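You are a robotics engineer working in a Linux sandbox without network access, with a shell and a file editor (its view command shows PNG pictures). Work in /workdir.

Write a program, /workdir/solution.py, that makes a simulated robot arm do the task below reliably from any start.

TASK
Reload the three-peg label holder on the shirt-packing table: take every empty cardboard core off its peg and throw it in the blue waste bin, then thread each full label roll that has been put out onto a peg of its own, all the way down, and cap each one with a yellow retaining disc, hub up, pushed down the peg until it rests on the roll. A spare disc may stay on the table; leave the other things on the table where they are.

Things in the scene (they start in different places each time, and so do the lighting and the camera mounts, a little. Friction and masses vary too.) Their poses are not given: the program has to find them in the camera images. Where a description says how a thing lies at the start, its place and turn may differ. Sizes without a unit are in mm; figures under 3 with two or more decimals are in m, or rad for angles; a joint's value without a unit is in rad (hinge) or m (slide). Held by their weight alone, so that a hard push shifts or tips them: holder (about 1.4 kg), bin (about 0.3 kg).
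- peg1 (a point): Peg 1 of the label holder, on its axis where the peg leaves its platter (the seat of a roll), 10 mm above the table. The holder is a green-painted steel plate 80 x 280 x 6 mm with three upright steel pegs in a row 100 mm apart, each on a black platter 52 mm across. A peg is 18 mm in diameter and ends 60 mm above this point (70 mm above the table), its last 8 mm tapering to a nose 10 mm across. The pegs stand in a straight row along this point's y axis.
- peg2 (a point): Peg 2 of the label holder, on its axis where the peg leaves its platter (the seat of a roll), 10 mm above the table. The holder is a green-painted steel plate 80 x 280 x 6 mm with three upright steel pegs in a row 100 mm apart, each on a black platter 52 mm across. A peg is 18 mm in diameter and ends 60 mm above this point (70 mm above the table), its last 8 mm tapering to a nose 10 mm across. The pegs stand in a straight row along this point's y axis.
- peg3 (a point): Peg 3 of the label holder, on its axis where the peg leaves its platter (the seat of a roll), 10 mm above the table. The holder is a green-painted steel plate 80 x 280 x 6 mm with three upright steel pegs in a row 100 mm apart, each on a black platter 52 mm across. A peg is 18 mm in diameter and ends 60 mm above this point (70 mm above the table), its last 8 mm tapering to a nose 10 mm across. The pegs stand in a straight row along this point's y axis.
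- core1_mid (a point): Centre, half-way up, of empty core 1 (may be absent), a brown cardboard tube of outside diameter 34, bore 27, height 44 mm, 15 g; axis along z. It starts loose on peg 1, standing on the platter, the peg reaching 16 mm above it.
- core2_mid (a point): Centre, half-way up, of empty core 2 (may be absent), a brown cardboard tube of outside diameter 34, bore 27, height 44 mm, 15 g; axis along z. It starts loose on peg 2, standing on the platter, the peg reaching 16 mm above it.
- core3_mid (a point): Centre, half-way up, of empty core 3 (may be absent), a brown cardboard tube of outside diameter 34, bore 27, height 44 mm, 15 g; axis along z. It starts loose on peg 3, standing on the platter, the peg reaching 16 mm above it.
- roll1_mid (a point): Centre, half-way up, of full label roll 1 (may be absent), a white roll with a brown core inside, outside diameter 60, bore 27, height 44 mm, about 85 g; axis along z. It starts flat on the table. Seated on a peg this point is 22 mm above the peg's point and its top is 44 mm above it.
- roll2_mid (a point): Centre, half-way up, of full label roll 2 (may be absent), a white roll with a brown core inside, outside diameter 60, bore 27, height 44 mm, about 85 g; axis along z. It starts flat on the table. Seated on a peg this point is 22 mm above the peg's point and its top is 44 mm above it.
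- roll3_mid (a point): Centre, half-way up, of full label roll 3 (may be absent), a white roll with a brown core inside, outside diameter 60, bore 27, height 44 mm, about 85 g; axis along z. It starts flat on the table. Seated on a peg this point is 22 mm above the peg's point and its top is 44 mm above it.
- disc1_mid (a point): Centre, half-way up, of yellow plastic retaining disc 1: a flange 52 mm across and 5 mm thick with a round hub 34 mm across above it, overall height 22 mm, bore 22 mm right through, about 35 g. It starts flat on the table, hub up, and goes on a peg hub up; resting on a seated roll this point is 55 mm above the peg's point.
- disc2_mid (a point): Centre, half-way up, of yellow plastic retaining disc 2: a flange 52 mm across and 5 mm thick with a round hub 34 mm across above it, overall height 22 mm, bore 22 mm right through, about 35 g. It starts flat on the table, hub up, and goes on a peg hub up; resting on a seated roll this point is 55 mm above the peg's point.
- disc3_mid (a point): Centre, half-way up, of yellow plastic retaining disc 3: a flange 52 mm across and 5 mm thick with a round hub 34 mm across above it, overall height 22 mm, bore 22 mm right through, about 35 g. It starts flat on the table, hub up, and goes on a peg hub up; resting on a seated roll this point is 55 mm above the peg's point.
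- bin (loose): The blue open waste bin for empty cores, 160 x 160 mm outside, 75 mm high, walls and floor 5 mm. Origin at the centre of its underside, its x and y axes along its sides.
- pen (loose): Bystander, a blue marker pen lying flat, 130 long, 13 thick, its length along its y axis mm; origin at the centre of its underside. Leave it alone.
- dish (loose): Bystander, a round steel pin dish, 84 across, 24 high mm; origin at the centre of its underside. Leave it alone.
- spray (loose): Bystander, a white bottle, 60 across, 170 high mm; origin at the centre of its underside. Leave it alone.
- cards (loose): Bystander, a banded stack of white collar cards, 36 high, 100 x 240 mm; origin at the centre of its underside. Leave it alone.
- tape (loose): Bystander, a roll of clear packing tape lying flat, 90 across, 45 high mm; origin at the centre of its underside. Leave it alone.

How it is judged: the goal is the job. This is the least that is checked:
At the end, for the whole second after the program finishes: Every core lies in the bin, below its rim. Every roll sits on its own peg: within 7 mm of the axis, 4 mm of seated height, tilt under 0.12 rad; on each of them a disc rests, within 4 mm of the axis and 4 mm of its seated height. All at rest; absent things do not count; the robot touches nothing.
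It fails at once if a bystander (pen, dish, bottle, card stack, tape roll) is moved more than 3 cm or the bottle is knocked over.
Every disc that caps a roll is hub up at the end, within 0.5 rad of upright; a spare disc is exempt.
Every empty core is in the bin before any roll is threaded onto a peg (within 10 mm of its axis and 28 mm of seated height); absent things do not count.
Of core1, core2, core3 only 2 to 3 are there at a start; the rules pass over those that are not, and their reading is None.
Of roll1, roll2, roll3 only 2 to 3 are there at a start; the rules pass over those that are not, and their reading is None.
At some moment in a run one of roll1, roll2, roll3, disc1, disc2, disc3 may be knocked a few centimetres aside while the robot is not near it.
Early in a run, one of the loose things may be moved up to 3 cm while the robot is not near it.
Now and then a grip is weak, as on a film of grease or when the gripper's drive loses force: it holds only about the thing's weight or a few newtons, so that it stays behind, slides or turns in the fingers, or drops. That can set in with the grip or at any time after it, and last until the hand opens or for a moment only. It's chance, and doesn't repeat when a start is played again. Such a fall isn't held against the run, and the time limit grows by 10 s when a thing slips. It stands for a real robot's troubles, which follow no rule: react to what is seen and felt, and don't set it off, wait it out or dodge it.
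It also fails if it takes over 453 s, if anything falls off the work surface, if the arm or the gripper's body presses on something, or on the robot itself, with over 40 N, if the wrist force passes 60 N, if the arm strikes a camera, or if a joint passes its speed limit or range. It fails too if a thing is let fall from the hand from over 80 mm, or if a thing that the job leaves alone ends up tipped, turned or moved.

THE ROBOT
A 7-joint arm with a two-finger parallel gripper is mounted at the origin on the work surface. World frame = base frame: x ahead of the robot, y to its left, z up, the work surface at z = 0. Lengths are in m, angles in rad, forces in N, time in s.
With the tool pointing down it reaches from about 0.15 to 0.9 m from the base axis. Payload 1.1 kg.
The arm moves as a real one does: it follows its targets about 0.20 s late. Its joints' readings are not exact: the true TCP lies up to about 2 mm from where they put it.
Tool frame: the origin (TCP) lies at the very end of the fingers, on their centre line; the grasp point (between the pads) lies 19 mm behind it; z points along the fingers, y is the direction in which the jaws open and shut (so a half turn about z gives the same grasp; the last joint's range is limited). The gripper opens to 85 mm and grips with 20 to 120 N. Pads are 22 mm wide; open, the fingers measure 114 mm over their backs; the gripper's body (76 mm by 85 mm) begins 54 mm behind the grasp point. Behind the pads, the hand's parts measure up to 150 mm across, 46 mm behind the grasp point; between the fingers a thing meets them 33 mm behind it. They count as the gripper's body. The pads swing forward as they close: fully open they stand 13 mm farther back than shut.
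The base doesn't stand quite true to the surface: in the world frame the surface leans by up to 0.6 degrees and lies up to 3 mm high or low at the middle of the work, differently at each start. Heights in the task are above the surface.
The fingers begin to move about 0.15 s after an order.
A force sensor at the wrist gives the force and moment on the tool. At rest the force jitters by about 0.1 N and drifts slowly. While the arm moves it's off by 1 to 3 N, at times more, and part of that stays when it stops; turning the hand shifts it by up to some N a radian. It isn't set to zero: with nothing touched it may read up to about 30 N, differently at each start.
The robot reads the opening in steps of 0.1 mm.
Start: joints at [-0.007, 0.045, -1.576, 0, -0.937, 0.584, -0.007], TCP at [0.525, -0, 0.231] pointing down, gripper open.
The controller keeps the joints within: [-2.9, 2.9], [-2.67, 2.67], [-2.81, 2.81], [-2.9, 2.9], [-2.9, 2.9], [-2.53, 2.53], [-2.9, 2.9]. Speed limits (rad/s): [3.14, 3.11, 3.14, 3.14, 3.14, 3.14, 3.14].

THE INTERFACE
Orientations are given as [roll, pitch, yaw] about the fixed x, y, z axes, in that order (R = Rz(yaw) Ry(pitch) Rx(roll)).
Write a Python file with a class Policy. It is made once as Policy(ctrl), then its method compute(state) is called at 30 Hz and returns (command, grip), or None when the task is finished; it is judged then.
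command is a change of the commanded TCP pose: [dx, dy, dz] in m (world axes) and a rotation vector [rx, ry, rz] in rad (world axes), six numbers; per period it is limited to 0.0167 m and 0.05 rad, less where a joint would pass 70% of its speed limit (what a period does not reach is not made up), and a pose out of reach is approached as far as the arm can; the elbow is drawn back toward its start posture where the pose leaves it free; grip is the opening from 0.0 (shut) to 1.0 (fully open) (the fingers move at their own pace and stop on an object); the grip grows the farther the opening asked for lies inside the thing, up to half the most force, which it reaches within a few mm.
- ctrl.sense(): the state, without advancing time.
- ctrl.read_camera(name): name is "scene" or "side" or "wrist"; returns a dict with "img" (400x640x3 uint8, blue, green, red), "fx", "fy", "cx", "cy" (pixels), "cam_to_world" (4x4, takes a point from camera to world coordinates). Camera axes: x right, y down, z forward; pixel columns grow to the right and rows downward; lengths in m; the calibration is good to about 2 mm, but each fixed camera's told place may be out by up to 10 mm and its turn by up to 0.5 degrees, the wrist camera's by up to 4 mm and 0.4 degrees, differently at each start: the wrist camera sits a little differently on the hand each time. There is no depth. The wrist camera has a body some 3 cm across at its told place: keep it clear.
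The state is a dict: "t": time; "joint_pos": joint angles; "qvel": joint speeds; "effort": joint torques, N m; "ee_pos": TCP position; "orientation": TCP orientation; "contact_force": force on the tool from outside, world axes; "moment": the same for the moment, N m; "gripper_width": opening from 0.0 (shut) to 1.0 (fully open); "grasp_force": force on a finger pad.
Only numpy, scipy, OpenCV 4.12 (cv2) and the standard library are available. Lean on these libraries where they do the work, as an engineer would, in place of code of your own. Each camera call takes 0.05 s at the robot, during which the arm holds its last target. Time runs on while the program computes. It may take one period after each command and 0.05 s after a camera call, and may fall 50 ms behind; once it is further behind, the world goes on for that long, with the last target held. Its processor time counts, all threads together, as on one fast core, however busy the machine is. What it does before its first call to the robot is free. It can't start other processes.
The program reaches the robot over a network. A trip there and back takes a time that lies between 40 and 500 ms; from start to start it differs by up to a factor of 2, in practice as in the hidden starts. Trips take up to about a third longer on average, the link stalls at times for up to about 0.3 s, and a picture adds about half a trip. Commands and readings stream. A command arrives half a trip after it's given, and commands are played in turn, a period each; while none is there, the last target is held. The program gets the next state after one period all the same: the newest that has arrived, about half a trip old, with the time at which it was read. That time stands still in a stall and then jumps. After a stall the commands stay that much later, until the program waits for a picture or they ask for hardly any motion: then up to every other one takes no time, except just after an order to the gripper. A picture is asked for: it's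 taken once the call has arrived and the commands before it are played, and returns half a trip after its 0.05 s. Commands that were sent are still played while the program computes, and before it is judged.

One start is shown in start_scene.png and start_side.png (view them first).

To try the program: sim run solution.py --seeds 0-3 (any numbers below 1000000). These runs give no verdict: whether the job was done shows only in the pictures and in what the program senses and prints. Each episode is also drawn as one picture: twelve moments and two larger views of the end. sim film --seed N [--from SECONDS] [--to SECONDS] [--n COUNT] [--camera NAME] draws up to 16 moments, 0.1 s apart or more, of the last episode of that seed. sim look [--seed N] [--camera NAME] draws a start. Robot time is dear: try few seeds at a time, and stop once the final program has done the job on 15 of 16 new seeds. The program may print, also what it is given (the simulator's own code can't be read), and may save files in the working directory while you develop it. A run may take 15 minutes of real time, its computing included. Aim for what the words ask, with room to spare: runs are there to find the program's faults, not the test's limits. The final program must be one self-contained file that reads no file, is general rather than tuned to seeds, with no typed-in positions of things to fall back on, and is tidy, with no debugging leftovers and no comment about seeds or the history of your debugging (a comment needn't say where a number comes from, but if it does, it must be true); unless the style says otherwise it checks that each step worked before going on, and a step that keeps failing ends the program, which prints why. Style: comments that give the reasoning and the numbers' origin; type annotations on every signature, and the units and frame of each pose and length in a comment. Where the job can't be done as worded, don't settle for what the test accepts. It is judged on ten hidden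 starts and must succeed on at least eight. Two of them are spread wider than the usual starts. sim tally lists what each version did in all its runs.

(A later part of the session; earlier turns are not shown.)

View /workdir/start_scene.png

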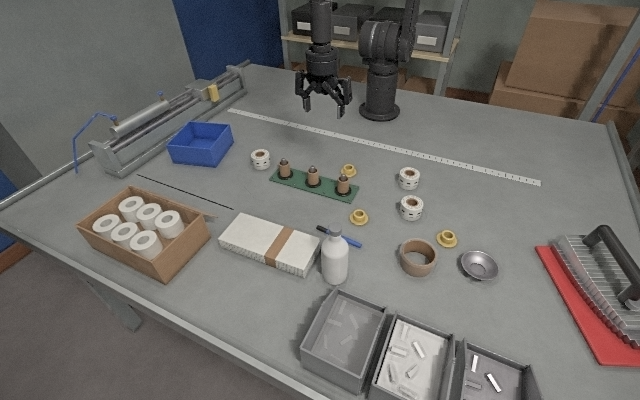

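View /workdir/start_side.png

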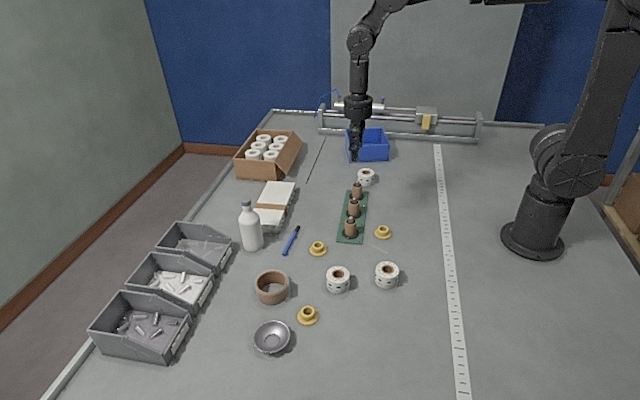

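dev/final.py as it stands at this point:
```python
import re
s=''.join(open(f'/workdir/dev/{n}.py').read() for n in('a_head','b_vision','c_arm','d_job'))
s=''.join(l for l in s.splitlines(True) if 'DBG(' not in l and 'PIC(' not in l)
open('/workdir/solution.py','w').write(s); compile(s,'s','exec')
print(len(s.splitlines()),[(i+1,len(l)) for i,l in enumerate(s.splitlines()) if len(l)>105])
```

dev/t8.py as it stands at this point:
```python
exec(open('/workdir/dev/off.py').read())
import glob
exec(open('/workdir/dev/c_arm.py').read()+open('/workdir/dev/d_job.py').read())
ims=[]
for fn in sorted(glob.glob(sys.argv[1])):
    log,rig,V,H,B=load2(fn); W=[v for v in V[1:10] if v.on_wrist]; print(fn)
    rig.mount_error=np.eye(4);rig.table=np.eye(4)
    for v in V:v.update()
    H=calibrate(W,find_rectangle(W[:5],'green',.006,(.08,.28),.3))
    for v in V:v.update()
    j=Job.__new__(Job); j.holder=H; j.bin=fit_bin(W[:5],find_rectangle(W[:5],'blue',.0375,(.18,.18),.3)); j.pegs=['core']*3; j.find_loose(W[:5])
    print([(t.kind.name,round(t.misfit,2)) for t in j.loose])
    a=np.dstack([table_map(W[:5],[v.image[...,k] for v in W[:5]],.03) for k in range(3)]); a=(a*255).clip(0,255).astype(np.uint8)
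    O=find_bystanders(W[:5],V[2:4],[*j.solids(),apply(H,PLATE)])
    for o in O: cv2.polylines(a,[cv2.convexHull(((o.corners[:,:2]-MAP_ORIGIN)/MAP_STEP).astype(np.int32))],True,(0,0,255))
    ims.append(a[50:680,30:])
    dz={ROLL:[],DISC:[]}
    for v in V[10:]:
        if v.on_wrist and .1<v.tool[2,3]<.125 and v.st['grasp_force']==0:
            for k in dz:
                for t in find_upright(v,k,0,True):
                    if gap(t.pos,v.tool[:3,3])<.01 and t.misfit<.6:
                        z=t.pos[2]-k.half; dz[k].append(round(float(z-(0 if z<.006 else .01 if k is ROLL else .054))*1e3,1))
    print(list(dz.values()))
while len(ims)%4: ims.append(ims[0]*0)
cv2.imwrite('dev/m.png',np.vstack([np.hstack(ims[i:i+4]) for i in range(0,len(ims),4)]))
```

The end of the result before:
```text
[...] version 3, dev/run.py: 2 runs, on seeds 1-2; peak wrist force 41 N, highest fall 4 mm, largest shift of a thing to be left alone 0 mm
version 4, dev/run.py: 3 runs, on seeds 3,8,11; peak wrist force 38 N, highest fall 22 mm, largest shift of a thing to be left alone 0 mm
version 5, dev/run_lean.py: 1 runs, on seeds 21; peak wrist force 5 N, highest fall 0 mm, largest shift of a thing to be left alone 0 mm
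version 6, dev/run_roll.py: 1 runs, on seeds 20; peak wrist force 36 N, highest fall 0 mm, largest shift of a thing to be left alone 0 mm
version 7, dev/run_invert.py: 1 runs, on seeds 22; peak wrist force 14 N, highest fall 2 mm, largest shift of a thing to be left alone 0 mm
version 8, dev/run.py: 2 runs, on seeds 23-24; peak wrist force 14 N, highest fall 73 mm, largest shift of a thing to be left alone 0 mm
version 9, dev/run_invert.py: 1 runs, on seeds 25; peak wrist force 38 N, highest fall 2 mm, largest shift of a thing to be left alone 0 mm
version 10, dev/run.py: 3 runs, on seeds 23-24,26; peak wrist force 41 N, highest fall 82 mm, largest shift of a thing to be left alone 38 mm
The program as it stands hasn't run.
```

```bash
cd /workdir && sed -n 1462p solution.py; ls -t pics | head -20; ls -t dev/log | head; cat dev/h_drop.py; sim --help 2>&1 | head -30
```

```text
        return any(hull_distance(self.peg(index)[None, :2], apply(t.pose, t.kind.solid)[:, :2])[0] < 0.036
film_18_26.png
film_18_24.png
film_18_23.png
film_13_25.png
film_15_24.png
film_15_23.png
film_11_22.png
film_12_20.png
film_10_21.png
film_9_11.png
film_9_8.png
film_9_3.png
film_6_2.png
film_6_1.png
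film_4_11.png
film_4_8.png
film_4_3.png
look_34.png
look_33.png
look_32.png
e_11769.pkl
e_30341.pkl
e_80450.pkl
dinv_50913.pkl
d_11769.pkl
d_80450.pkl
cinvert_57460.pkl
croll_82608.pkl
clean_04061.pkl
b_94981.pkl

_B2=Policy
class Policy(_B2):
    done=set(); n=0
    def compute(s,state):
        r=super().compute(state); j=s.job; a=j.arm
        if r is None: return r
        if a.holding and j.load.kind not in s.done:
            p=a.target[:3,3]; d=min(gap(p,j.peg(i)) for i in range(3))
            if (j.load.kind is CORE and gap(p,j.load.pos)>.05) or (j.load.kind is not CORE and d<(.03 if j.load.kind is ROLL else .025)):
                s.done.add(j.load.kind); s.n=12; j.say('TEST DROP '+j.load.kind.name)
        if s.n: s.n-=1; return r[0],r[1]+.008/.085
        return r
usage: sim [-h] {run,look,film,tally} ...

positional arguments:
  {run,look,film,tally}

options:
  -h, --help            show this help message and exit
```

View /workdir/pics/film_18_23.png

View /workdir/pics/film_18_24.png

View /workdir/pics/film_18_26.png

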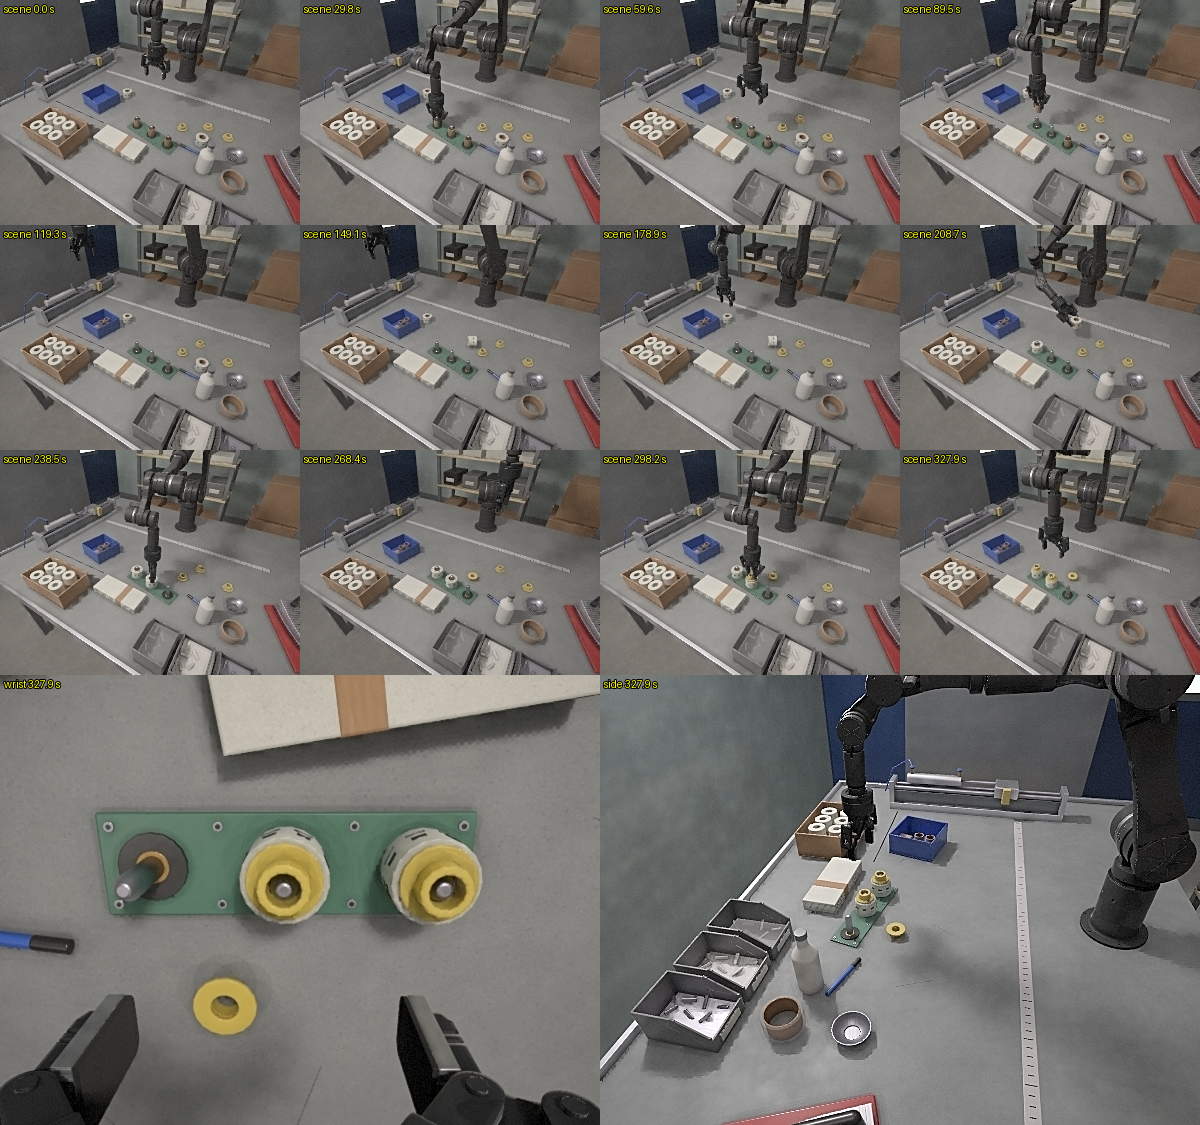

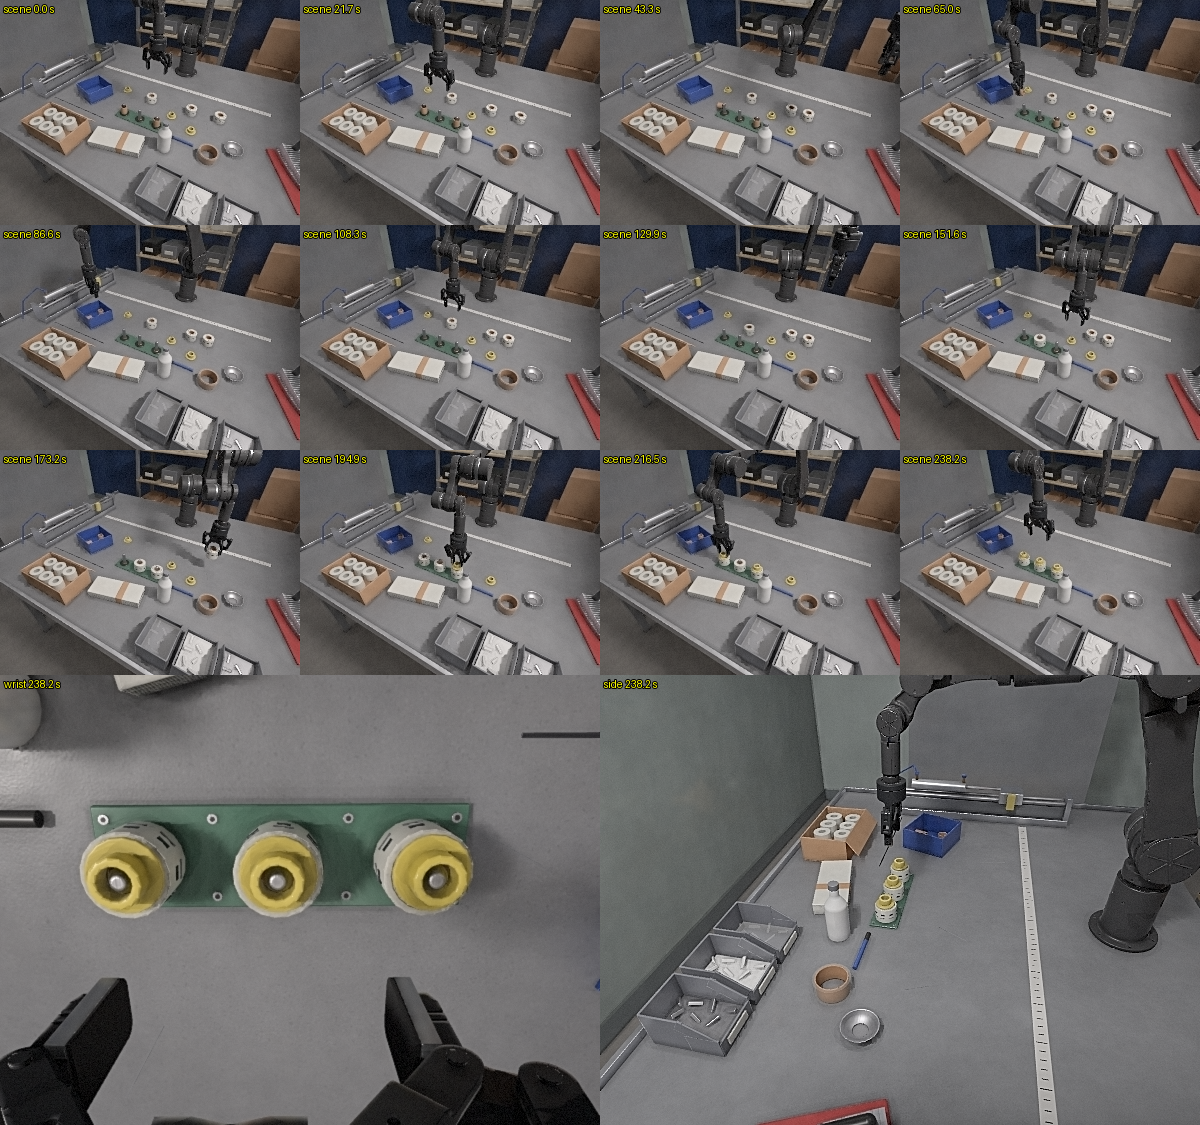

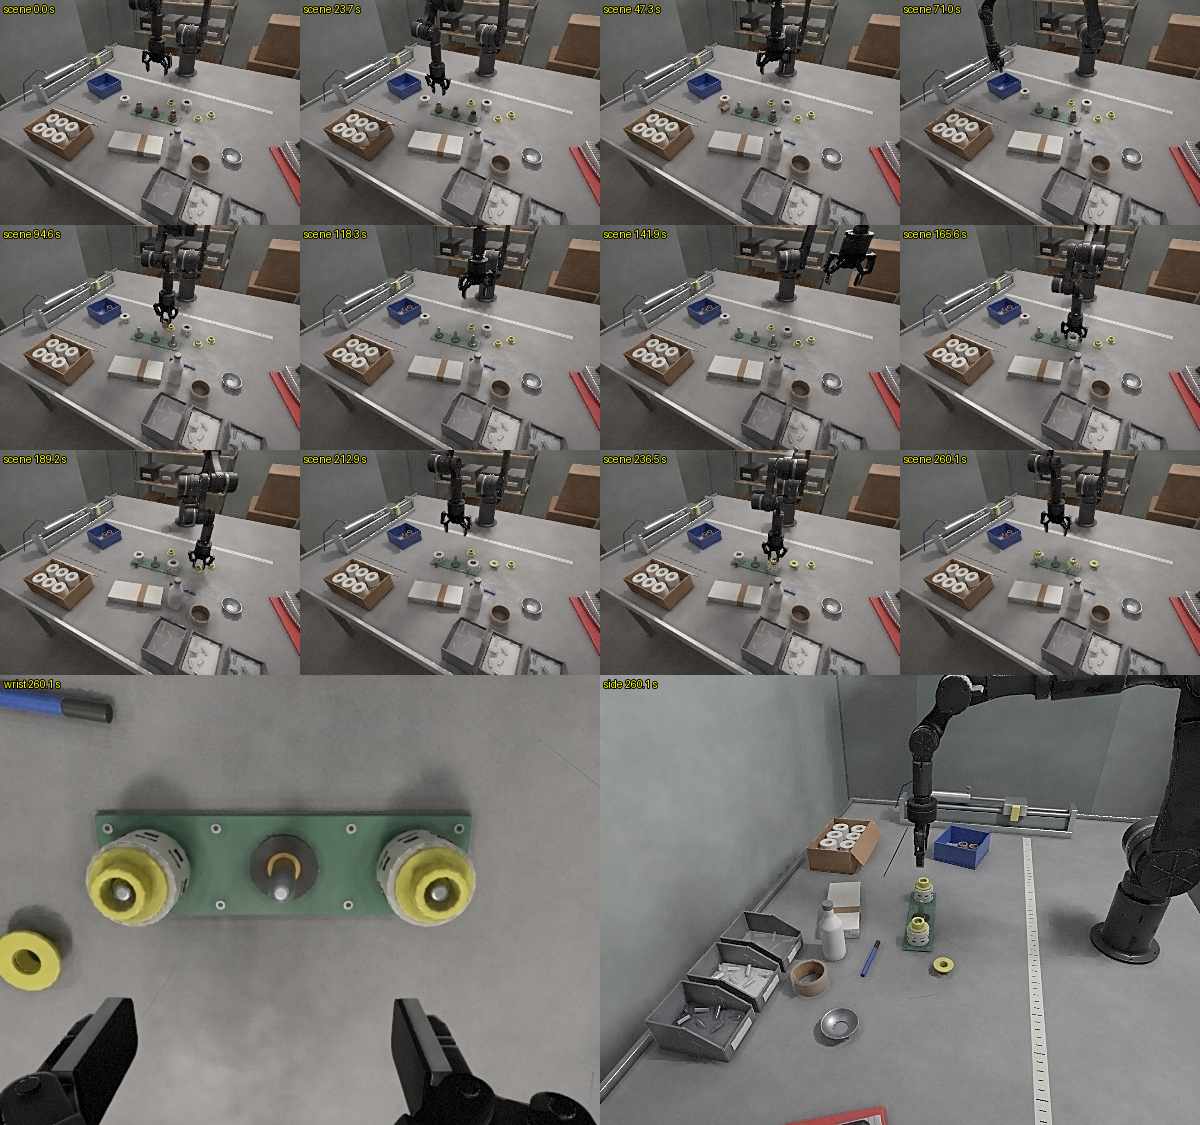

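```bash
cd /workdir && for s in 26 23 24; do sim film --seed $s --n 16 --camera side; done
```

```text
picture: /workdir/pics/part_0_26.png
picture: /workdir/pics/part_1_23.png
picture: /workdir/pics/part_2_24.png
```

View /workdir/pics/part_0_26.png

View /workdir/pics/part_1_23.png

View /workdir/pics/part_2_24.png

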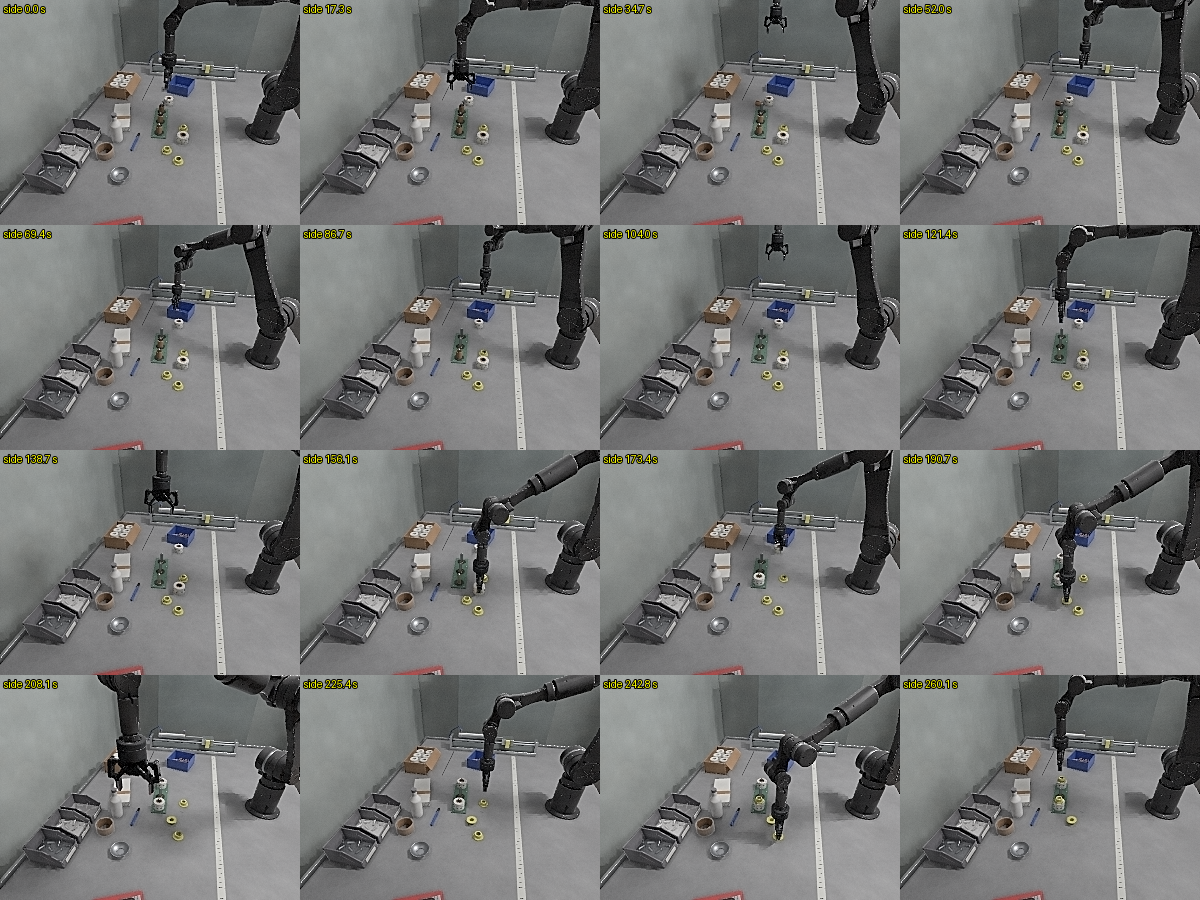

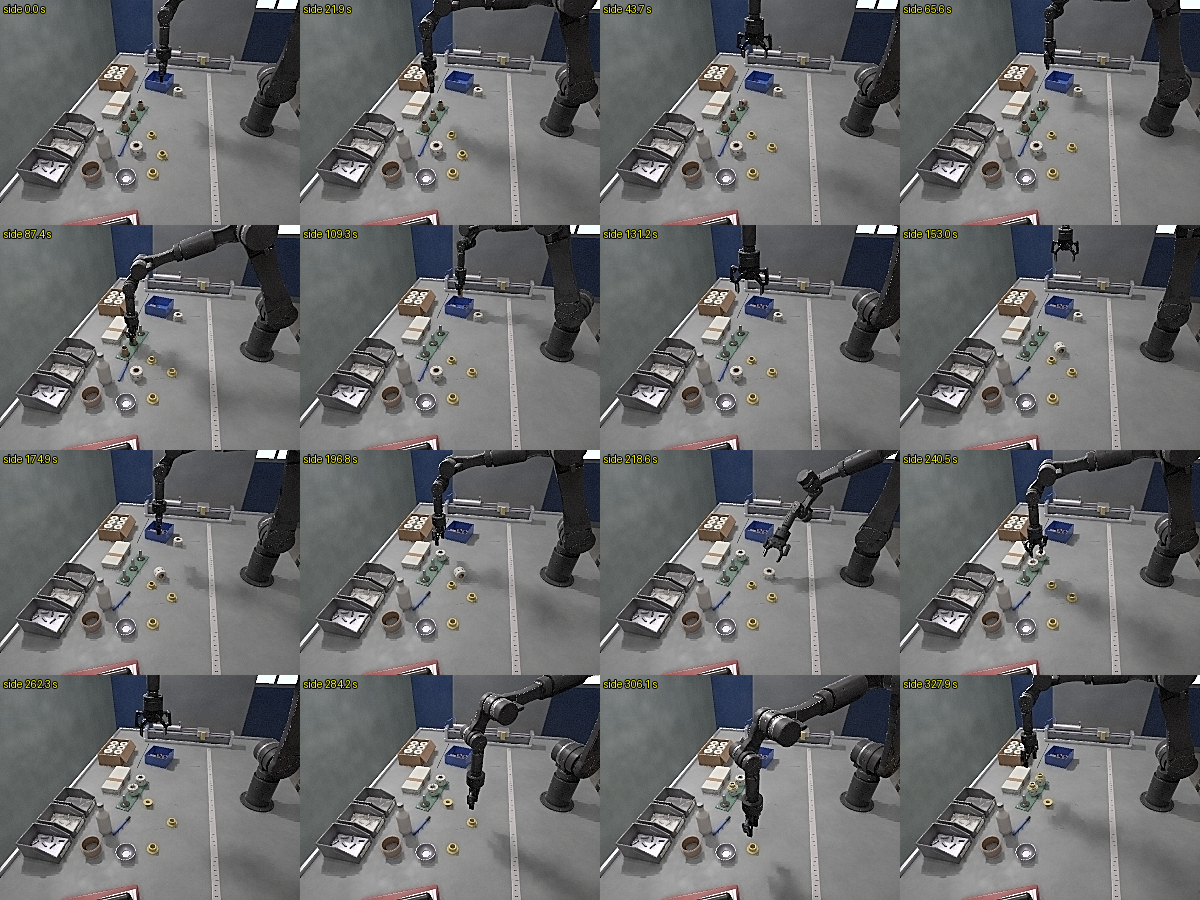

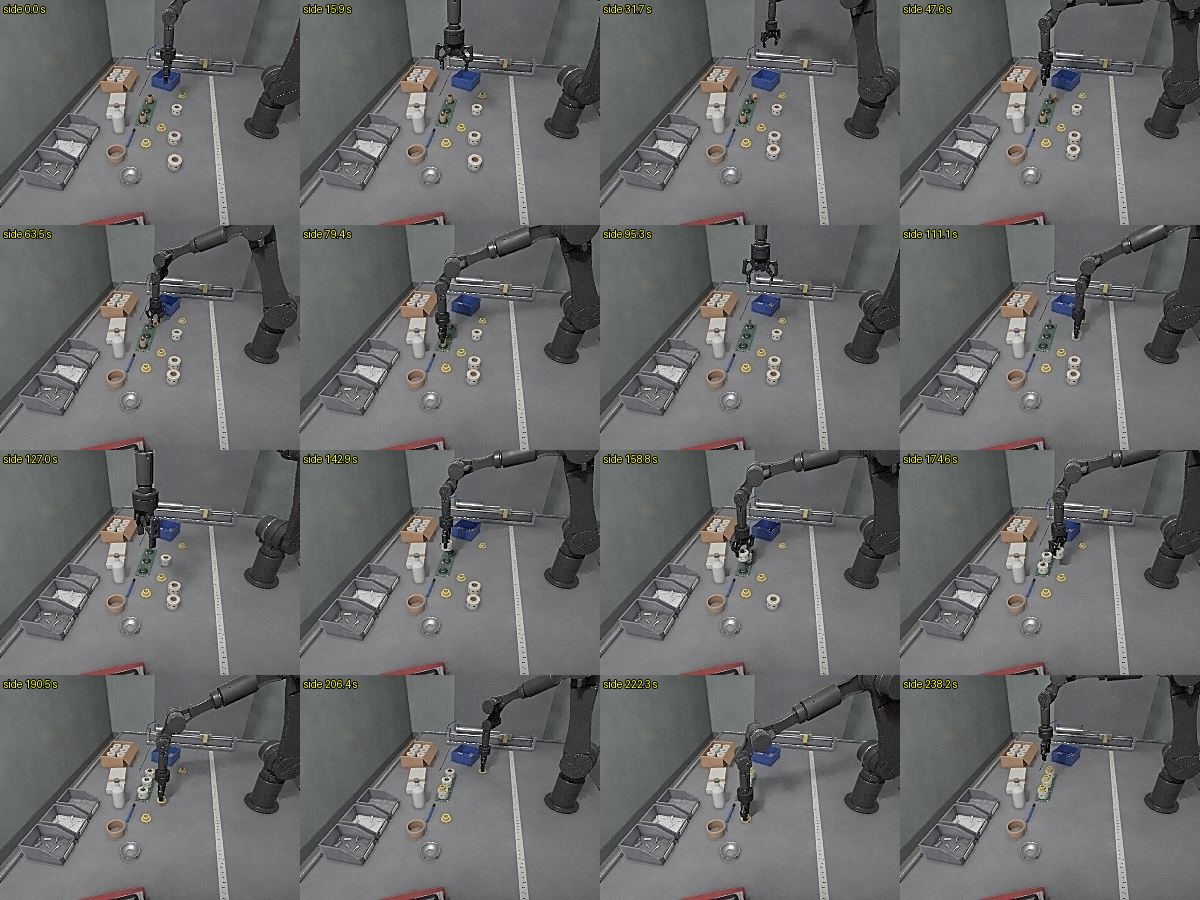

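```bash
cd /workdir && sim film --seed 23 --from 140 --to 147.5 --n 16 --camera side
```

```text
picture: /workdir/pics/part_3_23.png
```

View /workdir/pics/part_3_23.png

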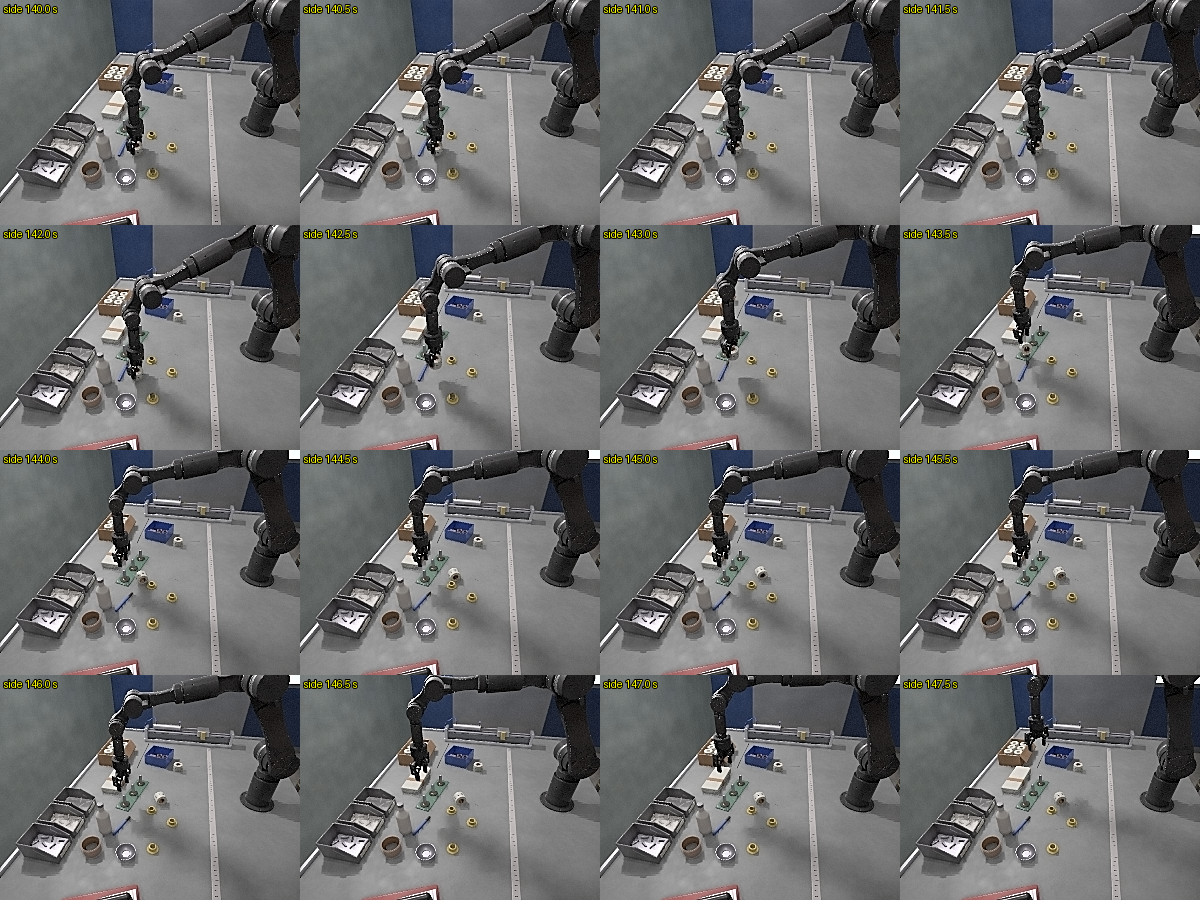

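```bash
cd /workdir && python3 - <<'EOF'
p='dev/d_job.py'; s=open(p).read()
a='''        return any(hull_distance(self.peg(index)[None, :2], apply(t.pose, t.kind.solid)[:, :2])[0] < 0.036
                   for t in self.loose if t is not thing)
'''
b='''        foot = self.peg(index)[None, :2]
        return any(hull_distance(foot, apply(other.pose, other.kind.solid)[:, :2])[0] < 0.036
                   for other in self.loose if other is not thing)
'''
assert a in s; open(p,'w').write(s.replace(a,b))
EOF
python3 dev/final.py; time sim run solution.py --seeds 100-102
```

```text
1550 []
seed 100: ran (138.62 s, 3.13 s of it while the program computed)
  peaks (forces smoothed over 0.04 s; joint_speed as a share of its limit): {'wrist_N': 36.38, 'joint_speed': 0.44}
  printed:
      20.1 s  pegs: bare, core, core; on the table: roll, disc, disc, roll, disc
      35.3 s  1 of 2 cores in the bin
      51.4 s  2 of 2 cores in the bin
      69.6 s  pegs: bare, bare, bare; on the table: roll, disc, disc, disc, roll
      87.1 s  roll on peg 1
     103.1 s  roll on peg 2
     118.5 s  disc on peg 2
     134.8 s  disc on peg 1
     137.1 s  done; pegs: capped, capped, bare; 2 cores in the bin
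seed 101: ran (196.92 s, 2.57 s of it while the program computed)
  peaks (forces smoothed over 0.04 s; joint_speed as a share of its limit): {'wrist_N': 36.15, 'joint_speed': 0.46}
  printed:
      23.4 s  pegs: bare, core, core; on the table: roll, roll, roll, disc, disc, disc
      39.1 s  1 of 2 cores in the bin
      54.9 s  2 of 2 cores in the bin
      74.5 s  pegs: bare, bare, bare; on the table: roll, roll, roll, disc, disc, disc
      93.9 s  roll on peg 3
     112.9 s  roll on peg 2
     133.3 s  roll on peg 1
     151.9 s  disc on peg 3
     171.0 s  disc on peg 2
     192.7 s  disc on peg 1
     195.3 s  done; pegs: capped, capped, capped; 2 cores in the bin
seed 102: ran (150.75 s, 2.94 s of it while the program computed)
  peaks (forces smoothed over 0.04 s; joint_speed as a share of its limit): {'wrist_N': 38.89, 'joint_speed': 0.42}
  printed:
      22.6 s  pegs: bare, core, core; on the table: roll, roll, disc, disc, disc
      38.5 s  1 of 2 cores in the bin
      55.4 s  2 of 2 cores in the bin
      75.0 s  pegs: bare, bare, bare; on the table: disc, roll, roll, disc, disc
      93.9 s  roll on peg 1
     113.1 s  roll on peg 3
     129.8 s  disc on peg 3
     146.7 s  disc on peg 1
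     149.2 s  done; pegs: capped, bare, capped; 2 cores in the bin
seed 100 drawn, picture: /workdir/pics/film_21_100.png
seed 101 drawn, picture: /workdir/pics/film_21_101.png
seed 102 drawn, picture: /workdir/pics/film_21_102.png
3 run

real	5m23.016s
user	0m0.040s
sys	0m0.004s
```

View /workdir/pics/film_21_100.png

View /workdir/pics/film_21_101.png

View /workdir/pics/film_21_102.png

```bash
cd /workdir && sim tally | tail -2
```

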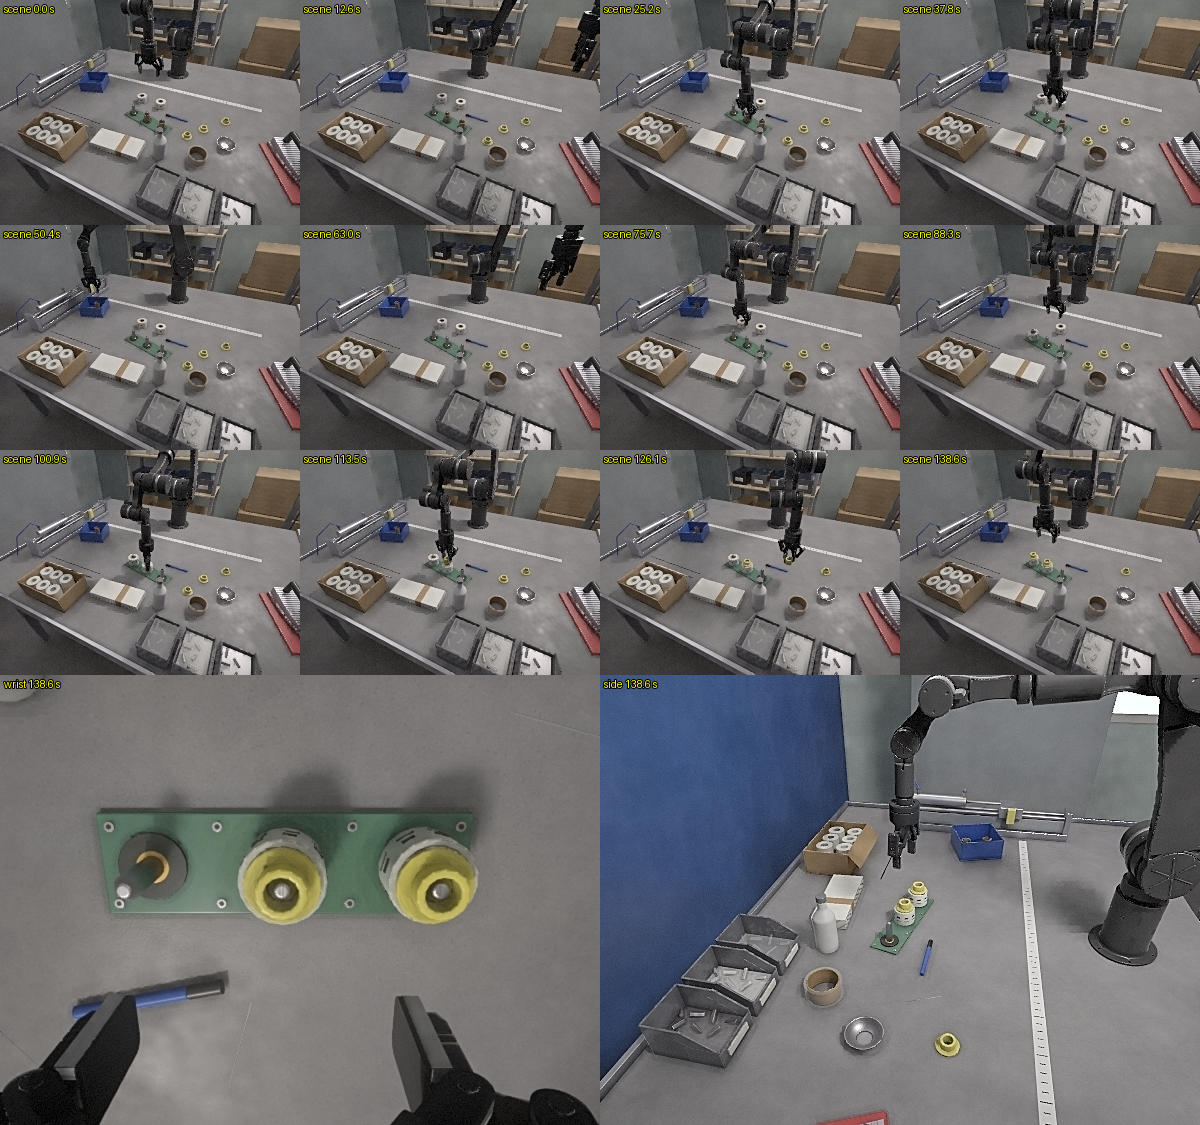

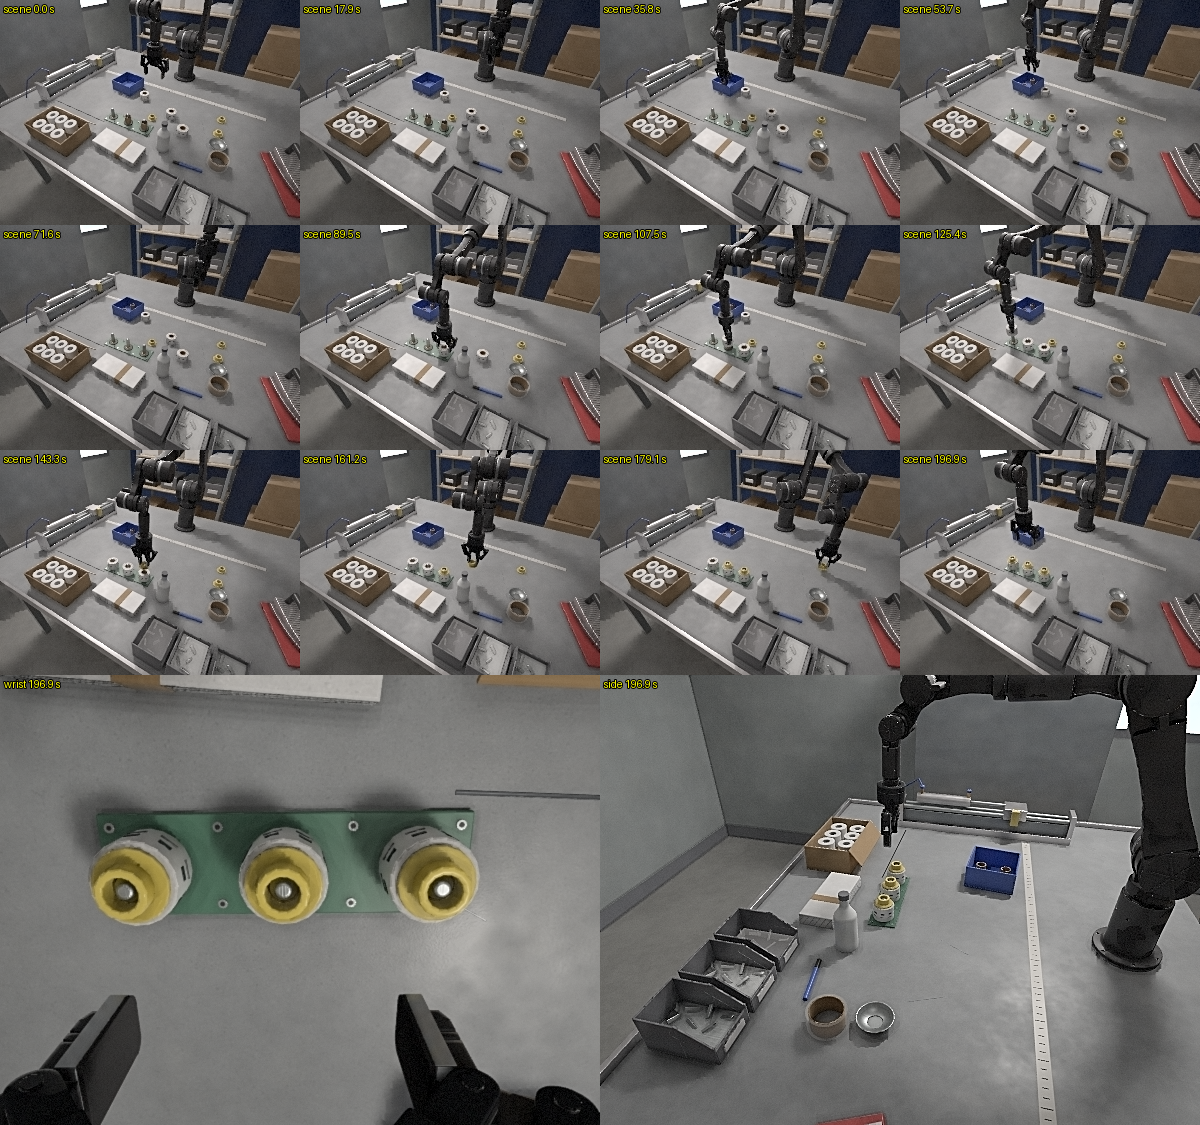

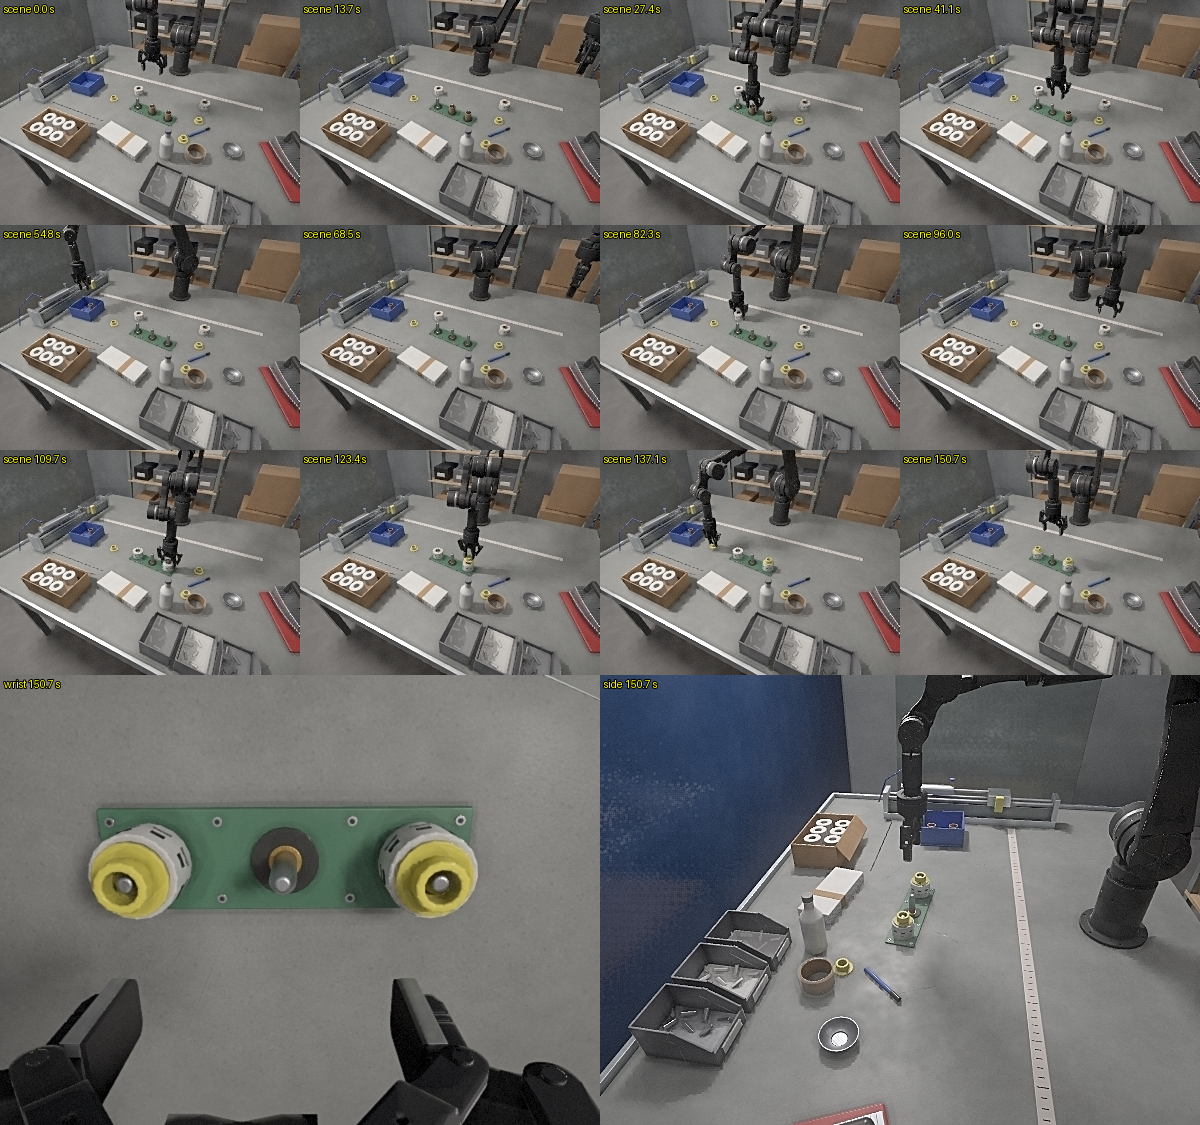

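```text
version 10, dev/run.py: 3 runs, on seeds 23-24,26; peak wrist force 41 N, highest fall 82 mm, largest shift of a thing to be left alone 38 mm
version 11, solution.py as it stands: 3 runs, on seeds 100-102; peak wrist force 39 N, highest fall 17 mm, largest shift of a thing to be left alone 1 mm
```

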